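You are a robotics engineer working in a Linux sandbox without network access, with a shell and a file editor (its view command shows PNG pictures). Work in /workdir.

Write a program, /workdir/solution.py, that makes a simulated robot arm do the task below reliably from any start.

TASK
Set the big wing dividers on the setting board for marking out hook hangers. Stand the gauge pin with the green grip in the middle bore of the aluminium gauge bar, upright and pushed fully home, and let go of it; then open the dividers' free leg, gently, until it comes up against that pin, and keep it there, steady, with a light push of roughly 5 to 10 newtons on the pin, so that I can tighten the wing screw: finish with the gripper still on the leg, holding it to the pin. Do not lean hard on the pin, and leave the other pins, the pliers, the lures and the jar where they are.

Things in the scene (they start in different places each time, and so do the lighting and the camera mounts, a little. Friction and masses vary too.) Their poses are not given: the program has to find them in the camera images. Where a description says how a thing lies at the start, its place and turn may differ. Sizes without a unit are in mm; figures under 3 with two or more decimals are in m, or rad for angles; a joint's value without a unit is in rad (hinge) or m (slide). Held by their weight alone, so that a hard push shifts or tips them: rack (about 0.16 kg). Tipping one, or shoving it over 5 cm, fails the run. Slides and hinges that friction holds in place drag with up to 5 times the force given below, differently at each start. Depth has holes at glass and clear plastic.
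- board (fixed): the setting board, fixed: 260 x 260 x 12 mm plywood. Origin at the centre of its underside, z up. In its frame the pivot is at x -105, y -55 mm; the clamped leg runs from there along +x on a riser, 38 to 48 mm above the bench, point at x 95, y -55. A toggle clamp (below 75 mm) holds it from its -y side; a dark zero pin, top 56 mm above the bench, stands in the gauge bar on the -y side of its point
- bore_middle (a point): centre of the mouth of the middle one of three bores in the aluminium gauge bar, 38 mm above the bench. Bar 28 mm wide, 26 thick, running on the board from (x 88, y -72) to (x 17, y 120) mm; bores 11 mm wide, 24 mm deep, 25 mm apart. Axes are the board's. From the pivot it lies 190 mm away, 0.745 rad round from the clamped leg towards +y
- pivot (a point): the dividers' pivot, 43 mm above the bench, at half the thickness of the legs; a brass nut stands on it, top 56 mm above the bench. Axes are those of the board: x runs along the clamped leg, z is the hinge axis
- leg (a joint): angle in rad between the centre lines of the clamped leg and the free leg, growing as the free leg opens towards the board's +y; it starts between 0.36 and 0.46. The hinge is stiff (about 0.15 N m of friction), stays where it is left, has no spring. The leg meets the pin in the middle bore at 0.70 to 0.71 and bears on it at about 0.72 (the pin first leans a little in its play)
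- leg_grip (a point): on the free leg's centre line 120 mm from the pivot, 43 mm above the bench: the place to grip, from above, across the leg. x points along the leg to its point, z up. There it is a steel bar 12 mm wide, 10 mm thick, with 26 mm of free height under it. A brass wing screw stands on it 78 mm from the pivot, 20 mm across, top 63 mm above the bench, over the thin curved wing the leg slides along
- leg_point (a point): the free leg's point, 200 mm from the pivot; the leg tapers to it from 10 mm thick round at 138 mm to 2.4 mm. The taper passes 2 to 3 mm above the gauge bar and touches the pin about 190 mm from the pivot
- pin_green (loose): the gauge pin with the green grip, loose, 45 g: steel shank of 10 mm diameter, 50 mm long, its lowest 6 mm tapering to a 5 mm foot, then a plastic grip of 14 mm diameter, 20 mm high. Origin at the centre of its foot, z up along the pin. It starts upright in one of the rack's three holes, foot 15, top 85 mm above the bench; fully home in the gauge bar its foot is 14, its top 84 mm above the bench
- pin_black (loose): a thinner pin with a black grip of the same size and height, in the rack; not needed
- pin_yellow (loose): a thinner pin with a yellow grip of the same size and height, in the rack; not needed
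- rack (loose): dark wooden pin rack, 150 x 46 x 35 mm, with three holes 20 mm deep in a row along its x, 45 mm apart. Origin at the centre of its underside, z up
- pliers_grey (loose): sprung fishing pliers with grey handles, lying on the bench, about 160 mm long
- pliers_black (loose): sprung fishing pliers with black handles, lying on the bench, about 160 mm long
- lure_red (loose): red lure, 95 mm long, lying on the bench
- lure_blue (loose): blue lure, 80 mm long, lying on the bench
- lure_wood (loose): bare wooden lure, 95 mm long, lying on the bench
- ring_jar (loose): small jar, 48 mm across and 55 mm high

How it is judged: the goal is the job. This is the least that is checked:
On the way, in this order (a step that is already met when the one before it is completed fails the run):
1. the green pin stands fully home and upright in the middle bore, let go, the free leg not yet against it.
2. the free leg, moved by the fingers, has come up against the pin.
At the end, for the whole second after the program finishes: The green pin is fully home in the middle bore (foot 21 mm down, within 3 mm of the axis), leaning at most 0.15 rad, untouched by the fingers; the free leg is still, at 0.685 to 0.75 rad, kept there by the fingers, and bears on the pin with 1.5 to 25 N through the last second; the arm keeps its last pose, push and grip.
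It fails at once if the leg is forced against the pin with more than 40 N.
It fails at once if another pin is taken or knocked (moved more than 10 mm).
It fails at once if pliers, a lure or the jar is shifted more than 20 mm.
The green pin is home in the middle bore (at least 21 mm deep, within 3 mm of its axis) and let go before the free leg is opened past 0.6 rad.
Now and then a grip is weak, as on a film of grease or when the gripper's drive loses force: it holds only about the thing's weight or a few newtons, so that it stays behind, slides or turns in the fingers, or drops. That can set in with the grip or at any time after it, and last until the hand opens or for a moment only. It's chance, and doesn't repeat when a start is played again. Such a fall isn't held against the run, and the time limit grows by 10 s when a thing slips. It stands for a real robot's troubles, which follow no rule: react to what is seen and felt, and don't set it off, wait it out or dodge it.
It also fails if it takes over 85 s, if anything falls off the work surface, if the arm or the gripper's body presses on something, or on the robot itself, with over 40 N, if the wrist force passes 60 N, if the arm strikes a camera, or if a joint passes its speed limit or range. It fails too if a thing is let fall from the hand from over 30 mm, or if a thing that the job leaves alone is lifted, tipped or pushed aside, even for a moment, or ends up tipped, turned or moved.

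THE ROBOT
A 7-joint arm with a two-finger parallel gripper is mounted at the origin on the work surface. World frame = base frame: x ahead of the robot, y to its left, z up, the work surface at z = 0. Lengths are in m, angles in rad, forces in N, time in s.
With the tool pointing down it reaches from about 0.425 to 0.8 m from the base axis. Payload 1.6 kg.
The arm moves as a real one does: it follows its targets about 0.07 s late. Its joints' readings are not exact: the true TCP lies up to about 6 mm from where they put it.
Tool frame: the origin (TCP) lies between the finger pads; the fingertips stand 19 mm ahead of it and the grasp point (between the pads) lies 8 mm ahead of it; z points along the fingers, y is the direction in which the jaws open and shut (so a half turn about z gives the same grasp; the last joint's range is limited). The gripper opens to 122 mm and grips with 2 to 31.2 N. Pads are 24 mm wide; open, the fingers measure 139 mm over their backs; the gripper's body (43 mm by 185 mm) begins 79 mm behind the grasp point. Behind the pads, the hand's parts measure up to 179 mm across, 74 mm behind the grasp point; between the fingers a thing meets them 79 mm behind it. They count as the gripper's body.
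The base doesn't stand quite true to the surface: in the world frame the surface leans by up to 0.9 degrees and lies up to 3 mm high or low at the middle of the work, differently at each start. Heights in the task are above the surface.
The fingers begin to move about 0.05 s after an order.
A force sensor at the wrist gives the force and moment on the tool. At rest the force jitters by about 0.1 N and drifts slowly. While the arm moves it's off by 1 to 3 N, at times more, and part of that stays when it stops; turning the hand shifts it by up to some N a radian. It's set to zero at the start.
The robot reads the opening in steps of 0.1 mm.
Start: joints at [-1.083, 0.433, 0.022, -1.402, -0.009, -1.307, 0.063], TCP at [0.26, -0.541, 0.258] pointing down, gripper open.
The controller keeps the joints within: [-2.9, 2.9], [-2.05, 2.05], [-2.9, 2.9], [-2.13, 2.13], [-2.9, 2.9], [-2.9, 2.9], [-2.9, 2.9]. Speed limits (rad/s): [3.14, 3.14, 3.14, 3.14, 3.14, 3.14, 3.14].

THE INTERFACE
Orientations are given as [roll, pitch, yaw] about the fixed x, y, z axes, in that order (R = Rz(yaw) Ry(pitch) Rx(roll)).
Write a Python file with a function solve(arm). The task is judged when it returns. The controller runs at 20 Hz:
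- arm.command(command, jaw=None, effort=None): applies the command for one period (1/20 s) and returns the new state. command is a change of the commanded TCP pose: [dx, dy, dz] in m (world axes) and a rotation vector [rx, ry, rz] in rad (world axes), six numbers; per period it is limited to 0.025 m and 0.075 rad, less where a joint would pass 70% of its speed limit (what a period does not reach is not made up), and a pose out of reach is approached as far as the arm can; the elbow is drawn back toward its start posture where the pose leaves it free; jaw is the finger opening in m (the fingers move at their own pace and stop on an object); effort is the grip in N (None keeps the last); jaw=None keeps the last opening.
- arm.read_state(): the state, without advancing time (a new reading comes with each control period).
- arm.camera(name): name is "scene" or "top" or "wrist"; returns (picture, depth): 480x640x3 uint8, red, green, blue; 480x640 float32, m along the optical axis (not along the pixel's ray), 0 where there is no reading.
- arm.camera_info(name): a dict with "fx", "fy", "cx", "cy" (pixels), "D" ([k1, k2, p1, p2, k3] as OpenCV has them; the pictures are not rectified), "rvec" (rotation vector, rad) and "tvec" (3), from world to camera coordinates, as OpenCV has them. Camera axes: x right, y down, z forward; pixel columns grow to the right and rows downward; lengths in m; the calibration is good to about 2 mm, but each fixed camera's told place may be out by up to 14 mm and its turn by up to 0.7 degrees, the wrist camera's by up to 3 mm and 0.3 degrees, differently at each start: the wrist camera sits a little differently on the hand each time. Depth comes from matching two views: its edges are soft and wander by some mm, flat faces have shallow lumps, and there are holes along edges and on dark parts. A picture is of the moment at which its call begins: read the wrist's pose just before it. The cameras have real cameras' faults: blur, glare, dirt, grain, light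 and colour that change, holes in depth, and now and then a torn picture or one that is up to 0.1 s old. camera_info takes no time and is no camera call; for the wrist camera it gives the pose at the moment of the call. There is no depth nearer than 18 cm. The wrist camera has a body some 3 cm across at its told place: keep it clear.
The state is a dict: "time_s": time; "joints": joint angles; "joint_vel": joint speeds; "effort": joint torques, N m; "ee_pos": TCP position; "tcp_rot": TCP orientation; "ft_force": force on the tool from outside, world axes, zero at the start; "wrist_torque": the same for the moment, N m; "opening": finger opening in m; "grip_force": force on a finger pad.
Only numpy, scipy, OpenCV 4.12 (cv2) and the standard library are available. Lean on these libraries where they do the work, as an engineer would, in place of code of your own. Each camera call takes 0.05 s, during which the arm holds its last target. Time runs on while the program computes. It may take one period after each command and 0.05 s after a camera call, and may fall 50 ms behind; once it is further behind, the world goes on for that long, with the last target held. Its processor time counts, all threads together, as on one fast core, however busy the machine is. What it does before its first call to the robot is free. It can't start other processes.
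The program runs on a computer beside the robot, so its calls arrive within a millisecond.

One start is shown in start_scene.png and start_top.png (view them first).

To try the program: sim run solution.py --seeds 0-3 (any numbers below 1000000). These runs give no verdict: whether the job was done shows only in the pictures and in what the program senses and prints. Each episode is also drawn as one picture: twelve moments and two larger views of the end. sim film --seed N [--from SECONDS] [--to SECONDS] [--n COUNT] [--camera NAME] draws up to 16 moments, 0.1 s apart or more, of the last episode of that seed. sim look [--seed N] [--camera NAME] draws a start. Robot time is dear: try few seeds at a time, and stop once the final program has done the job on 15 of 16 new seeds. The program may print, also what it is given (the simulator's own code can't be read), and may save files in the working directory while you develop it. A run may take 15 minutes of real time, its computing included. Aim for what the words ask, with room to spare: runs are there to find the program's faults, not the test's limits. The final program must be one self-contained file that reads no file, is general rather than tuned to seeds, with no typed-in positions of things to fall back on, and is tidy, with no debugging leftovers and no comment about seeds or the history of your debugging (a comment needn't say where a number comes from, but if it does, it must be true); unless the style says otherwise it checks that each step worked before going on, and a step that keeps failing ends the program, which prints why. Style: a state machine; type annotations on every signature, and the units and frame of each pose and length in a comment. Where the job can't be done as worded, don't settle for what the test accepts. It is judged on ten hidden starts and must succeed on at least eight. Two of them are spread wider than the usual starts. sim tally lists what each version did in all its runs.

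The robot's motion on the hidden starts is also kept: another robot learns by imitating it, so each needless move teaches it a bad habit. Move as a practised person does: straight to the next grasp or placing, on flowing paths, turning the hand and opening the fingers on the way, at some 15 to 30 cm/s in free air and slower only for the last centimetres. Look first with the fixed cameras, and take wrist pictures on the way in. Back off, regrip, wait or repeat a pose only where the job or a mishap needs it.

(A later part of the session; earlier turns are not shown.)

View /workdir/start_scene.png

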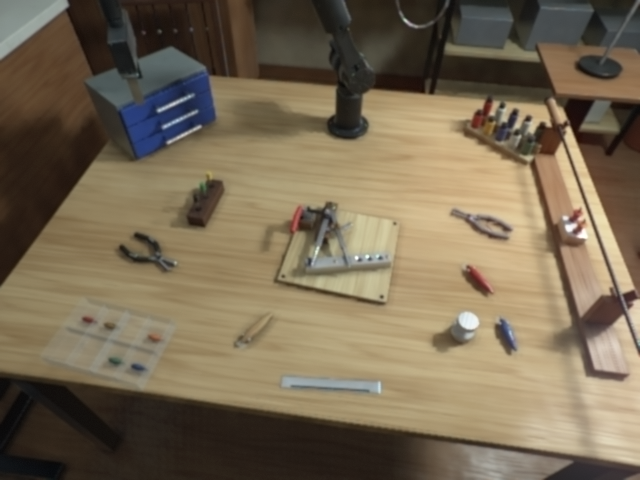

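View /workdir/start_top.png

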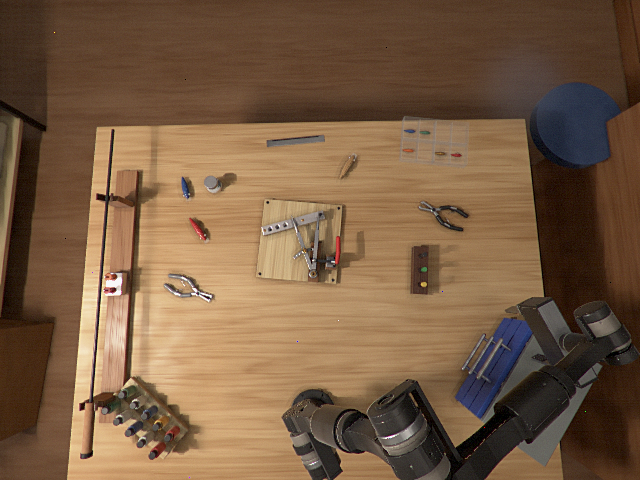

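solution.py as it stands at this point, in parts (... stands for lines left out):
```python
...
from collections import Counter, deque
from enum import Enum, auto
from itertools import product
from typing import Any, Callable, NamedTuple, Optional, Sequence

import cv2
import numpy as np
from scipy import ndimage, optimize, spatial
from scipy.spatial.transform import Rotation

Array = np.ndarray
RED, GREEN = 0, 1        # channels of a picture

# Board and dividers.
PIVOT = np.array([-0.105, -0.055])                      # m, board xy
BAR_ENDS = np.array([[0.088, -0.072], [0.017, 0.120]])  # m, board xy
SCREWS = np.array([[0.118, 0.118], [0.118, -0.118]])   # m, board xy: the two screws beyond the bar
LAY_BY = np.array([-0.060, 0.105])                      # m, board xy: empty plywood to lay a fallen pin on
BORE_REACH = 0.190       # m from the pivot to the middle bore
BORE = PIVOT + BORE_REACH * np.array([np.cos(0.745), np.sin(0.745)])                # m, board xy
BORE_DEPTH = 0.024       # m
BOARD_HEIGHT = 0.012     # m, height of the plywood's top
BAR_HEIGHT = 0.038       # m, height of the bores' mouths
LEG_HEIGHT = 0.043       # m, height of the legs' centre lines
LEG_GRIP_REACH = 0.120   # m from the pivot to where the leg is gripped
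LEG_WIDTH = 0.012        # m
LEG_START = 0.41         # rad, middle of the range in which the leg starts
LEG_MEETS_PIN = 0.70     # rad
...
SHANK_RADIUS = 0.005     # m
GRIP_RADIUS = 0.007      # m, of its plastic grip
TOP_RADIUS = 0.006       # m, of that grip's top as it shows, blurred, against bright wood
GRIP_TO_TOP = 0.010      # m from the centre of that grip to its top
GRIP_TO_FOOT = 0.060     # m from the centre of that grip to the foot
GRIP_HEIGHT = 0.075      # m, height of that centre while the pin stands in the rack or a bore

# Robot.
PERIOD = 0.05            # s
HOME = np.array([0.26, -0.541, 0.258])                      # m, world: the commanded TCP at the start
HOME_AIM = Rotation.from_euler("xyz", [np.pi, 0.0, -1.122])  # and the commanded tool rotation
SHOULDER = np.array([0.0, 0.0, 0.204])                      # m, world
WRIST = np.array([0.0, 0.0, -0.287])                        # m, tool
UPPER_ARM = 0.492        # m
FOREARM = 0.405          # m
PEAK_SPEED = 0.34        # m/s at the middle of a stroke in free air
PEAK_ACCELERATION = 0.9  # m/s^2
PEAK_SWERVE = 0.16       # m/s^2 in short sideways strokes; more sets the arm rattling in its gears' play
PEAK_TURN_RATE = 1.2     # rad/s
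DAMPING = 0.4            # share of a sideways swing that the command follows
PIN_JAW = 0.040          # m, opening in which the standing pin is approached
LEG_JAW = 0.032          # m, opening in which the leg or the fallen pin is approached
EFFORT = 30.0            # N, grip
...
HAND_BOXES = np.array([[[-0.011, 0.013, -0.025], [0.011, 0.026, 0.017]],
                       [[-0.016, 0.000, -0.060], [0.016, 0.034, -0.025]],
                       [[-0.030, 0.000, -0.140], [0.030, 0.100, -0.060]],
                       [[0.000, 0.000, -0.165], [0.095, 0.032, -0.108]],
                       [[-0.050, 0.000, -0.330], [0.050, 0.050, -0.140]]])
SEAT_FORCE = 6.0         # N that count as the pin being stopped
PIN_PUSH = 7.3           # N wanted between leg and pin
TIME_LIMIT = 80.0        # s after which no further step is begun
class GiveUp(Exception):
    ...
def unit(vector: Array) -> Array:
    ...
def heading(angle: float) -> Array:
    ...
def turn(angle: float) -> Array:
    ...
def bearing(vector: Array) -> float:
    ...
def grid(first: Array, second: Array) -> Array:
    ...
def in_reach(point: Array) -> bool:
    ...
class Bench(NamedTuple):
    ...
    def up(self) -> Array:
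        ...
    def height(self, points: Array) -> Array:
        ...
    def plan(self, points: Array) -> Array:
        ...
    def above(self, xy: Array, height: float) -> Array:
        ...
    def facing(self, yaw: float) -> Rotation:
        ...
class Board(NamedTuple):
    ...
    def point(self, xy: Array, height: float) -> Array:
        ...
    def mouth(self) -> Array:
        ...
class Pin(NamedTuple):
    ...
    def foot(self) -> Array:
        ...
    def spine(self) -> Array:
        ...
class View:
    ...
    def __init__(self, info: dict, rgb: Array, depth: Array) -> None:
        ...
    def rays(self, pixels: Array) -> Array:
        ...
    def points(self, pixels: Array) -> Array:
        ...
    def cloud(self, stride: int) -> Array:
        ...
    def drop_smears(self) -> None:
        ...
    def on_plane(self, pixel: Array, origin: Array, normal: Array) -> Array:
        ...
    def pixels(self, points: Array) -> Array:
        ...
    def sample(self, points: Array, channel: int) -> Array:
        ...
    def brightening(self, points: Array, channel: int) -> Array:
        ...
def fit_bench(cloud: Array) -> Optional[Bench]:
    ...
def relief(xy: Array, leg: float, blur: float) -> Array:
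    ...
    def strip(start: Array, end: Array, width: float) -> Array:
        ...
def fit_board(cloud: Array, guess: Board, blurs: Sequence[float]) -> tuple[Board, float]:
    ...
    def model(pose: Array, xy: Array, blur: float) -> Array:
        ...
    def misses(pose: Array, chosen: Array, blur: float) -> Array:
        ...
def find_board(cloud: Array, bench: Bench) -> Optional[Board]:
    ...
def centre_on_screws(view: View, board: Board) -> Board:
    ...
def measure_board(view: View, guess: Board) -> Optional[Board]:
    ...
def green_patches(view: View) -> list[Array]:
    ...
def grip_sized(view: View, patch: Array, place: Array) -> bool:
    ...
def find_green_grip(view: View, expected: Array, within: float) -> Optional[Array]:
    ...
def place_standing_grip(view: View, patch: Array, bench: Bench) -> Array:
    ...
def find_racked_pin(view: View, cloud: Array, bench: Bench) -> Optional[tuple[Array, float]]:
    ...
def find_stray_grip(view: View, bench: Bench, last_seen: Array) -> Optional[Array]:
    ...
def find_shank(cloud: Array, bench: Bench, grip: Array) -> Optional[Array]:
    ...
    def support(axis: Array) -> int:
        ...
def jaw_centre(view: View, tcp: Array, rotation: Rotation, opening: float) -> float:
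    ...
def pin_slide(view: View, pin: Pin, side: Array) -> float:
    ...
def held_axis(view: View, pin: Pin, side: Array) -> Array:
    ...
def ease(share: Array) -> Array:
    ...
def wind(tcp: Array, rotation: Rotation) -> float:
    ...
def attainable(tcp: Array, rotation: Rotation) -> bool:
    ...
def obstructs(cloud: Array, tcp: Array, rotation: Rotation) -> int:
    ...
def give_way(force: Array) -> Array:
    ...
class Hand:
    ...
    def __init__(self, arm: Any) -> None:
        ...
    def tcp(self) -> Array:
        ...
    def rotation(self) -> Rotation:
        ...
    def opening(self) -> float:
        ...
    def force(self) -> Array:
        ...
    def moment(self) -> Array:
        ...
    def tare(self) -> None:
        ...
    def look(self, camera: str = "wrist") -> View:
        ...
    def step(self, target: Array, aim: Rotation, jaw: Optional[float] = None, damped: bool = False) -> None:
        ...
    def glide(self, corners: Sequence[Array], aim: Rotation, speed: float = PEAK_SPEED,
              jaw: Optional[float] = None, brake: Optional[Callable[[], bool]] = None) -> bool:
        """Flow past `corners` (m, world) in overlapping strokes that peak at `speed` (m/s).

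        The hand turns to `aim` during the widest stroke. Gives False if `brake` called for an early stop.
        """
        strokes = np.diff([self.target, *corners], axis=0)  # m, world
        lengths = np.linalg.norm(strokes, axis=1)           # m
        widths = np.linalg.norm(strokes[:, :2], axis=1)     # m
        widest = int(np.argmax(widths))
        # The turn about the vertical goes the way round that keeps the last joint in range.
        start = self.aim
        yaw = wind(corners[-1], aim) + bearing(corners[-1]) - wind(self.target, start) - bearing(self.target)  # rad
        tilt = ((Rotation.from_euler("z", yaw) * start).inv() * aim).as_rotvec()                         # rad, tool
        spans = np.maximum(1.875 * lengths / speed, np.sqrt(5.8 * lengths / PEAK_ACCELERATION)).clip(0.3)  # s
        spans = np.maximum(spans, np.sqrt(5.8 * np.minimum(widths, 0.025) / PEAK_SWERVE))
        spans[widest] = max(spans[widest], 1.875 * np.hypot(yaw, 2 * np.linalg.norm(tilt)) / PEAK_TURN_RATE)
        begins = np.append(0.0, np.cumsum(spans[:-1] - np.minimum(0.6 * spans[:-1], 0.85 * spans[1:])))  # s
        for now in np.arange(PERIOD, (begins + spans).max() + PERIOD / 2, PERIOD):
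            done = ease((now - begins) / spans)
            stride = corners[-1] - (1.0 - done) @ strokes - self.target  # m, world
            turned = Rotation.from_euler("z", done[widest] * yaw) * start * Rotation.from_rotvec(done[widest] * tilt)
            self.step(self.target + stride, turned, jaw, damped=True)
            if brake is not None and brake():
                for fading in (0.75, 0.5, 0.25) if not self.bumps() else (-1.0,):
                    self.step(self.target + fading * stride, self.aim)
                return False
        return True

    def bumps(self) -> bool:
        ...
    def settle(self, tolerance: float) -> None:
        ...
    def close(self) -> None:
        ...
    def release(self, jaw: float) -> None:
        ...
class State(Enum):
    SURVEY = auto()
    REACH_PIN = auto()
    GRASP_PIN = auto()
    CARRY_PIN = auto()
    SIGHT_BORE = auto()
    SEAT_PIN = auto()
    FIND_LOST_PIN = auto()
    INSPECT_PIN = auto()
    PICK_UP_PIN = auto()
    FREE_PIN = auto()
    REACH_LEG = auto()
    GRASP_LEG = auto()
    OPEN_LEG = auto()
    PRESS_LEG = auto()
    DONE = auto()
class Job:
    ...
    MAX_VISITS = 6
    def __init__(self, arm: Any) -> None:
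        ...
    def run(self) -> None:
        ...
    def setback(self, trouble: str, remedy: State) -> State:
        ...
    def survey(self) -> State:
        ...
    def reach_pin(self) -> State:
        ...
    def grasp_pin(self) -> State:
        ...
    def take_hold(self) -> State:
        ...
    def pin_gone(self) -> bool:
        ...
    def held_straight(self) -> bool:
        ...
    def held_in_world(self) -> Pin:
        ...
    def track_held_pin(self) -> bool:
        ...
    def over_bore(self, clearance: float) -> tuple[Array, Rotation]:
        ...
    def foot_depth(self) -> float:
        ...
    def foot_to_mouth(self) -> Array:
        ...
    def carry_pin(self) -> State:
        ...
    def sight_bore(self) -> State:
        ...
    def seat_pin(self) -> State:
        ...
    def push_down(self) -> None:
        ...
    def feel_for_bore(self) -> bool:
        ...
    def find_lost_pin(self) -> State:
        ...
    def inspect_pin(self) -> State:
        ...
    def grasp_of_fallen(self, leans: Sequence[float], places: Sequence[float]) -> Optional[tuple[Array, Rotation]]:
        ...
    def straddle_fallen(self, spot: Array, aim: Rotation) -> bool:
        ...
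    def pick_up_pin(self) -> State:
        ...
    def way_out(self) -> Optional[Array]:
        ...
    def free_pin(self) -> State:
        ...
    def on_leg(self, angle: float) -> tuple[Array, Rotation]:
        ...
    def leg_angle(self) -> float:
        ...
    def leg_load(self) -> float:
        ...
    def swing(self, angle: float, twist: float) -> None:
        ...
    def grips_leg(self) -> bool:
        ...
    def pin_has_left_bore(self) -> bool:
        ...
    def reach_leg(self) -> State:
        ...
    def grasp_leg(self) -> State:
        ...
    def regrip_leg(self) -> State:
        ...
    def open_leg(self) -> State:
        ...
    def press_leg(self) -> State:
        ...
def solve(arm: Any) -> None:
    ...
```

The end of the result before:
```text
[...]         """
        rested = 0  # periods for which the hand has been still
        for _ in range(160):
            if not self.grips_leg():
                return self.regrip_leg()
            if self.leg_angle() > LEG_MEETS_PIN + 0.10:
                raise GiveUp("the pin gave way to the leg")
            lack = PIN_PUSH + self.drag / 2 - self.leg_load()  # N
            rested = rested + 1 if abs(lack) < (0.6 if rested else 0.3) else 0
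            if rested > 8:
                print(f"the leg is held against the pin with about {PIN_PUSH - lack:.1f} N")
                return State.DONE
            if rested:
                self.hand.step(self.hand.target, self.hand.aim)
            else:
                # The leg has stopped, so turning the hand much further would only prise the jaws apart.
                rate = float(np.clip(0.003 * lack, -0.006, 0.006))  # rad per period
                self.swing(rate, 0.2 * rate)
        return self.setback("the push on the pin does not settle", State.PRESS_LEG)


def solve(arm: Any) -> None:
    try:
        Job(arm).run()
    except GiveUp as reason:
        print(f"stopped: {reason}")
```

```bash
cd /workdir && python - <<'E'
s=open('solution.py').read()
def rep(a,b):
    global s
    assert s.count(a)==1,a
    s=s.replace(a,b)
rep("[0.118, -0.118]])   # m","[0.118, -0.118]])    # m")
rep("np.sin(0.745)])                # m","np.sin(0.745)])  # m")
rep("RED, GREEN = 0, 1        #","RED, GREEN = 0, 1  #")
rep("0.258])                      #","0.258])                       #")
rep("0.204])                      #","0.204])                       #")
rep("-0.287])                        #","-0.287])                         #")
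rep("* aim).as_rotvec()                         # rad","* aim).as_rotvec()  # rad")
open('solution.py','w').write(s)
import ast,re
t=ast.parse(s)
for n in ast.walk(t):
    if isinstance(n,ast.FunctionDef):
        if n.returns is None or any(a.annotation is None and a.arg!='self' for a in n.args.args): print('unannotated',n.name)
        if len(re.findall(r'\b'+n.name+r'\b',s))<2: print('unused',n.name)
for n in t.body:
    if isinstance(n,ast.Assign):
        for x in ast.walk(n.targets[0]):
            if isinstance(x,ast.Name) and len(re.findall(r'\b'+x.id+r'\b',s))<2: print('unused',x.id)
E
sim run solution.py --seeds 100-107
```

```text
unused solve
seed 100: ran (17.1 s)
  peaks (forces smoothed over 0.04 s; joint_speed as a share of its limit): {'wrist_N': 13.77, 'joint_speed': 0.27}
  printed:
    the leg is held against the pin with about 7.2 N
seed 101: ran (15.27 s, 0.07 s of it while the program computed)
  peaks (forces smoothed over 0.04 s; joint_speed as a share of its limit): {'wrist_N': 11.67, 'joint_speed': 0.24}
  printed:
    the leg is held against the pin with about 7.6 N
seed 102: ran (15.67 s, 0.07 s of it while the program computed)
  peaks (forces smoothed over 0.04 s; joint_speed as a share of its limit): {'wrist_N': 11.16, 'joint_speed': 0.28}
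  printed:
    the leg is held against the pin with about 7.5 N
seed 103: ran (14.32 s, 0.07 s of it while the program computed)
  peaks (forces smoothed over 0.04 s; joint_speed as a share of its limit): {'wrist_N': 13.21, 'joint_speed': 0.17}
  printed:
    the leg is held against the pin with about 7.9 N
seed 104: ran (13.9 s)
  peaks (forces smoothed over 0.04 s; joint_speed as a share of its limit): {'wrist_N': 10.58, 'joint_speed': 0.18}
  printed:
    the leg is held against the pin with about 7.4 N
seed 105: ran (15.95 s, 0.05 s of it while the program computed)
  peaks (forces smoothed over 0.04 s; joint_speed as a share of its limit): {'wrist_N': 11.88, 'joint_speed': 0.22}
  printed:
    the leg is held against the pin with about 7.5 N
seed 106: ran (13.85 s)
  peaks (forces smoothed over 0.04 s; joint_speed as a share of its limit): {'wrist_N': 13.19, 'joint_speed': 0.38}
  printed:
    the leg is held against the pin with about 7.7 N
seed 107: ran (16.1 s)
  peaks (forces smoothed over 0.04 s; joint_speed as a share of its limit): {'wrist_N': 11.28, 'joint_speed': 0.2}
  printed:
    the leg is held against the pin with about 7.7 N
seed 100 drawn, picture: /workdir/pics/film_64_100.png
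seed 101 drawn, picture: /workdir/pics/film_64_101.png
seed 102 drawn, picture: /workdir/pics/film_64_102.png
seed 103 drawn, picture: /workdir/pics/film_64_103.png
seed 104 drawn, picture: /workdir/pics/film_64_104.png
seed 105 drawn, picture: /workdir/pics/film_64_105.png
seed 106 drawn, picture: /workdir/pics/film_64_106.png
seed 107 drawn, picture: /workdir/pics/film_64_107.png
8 run
```

View /workdir/pics/film_64_100.png

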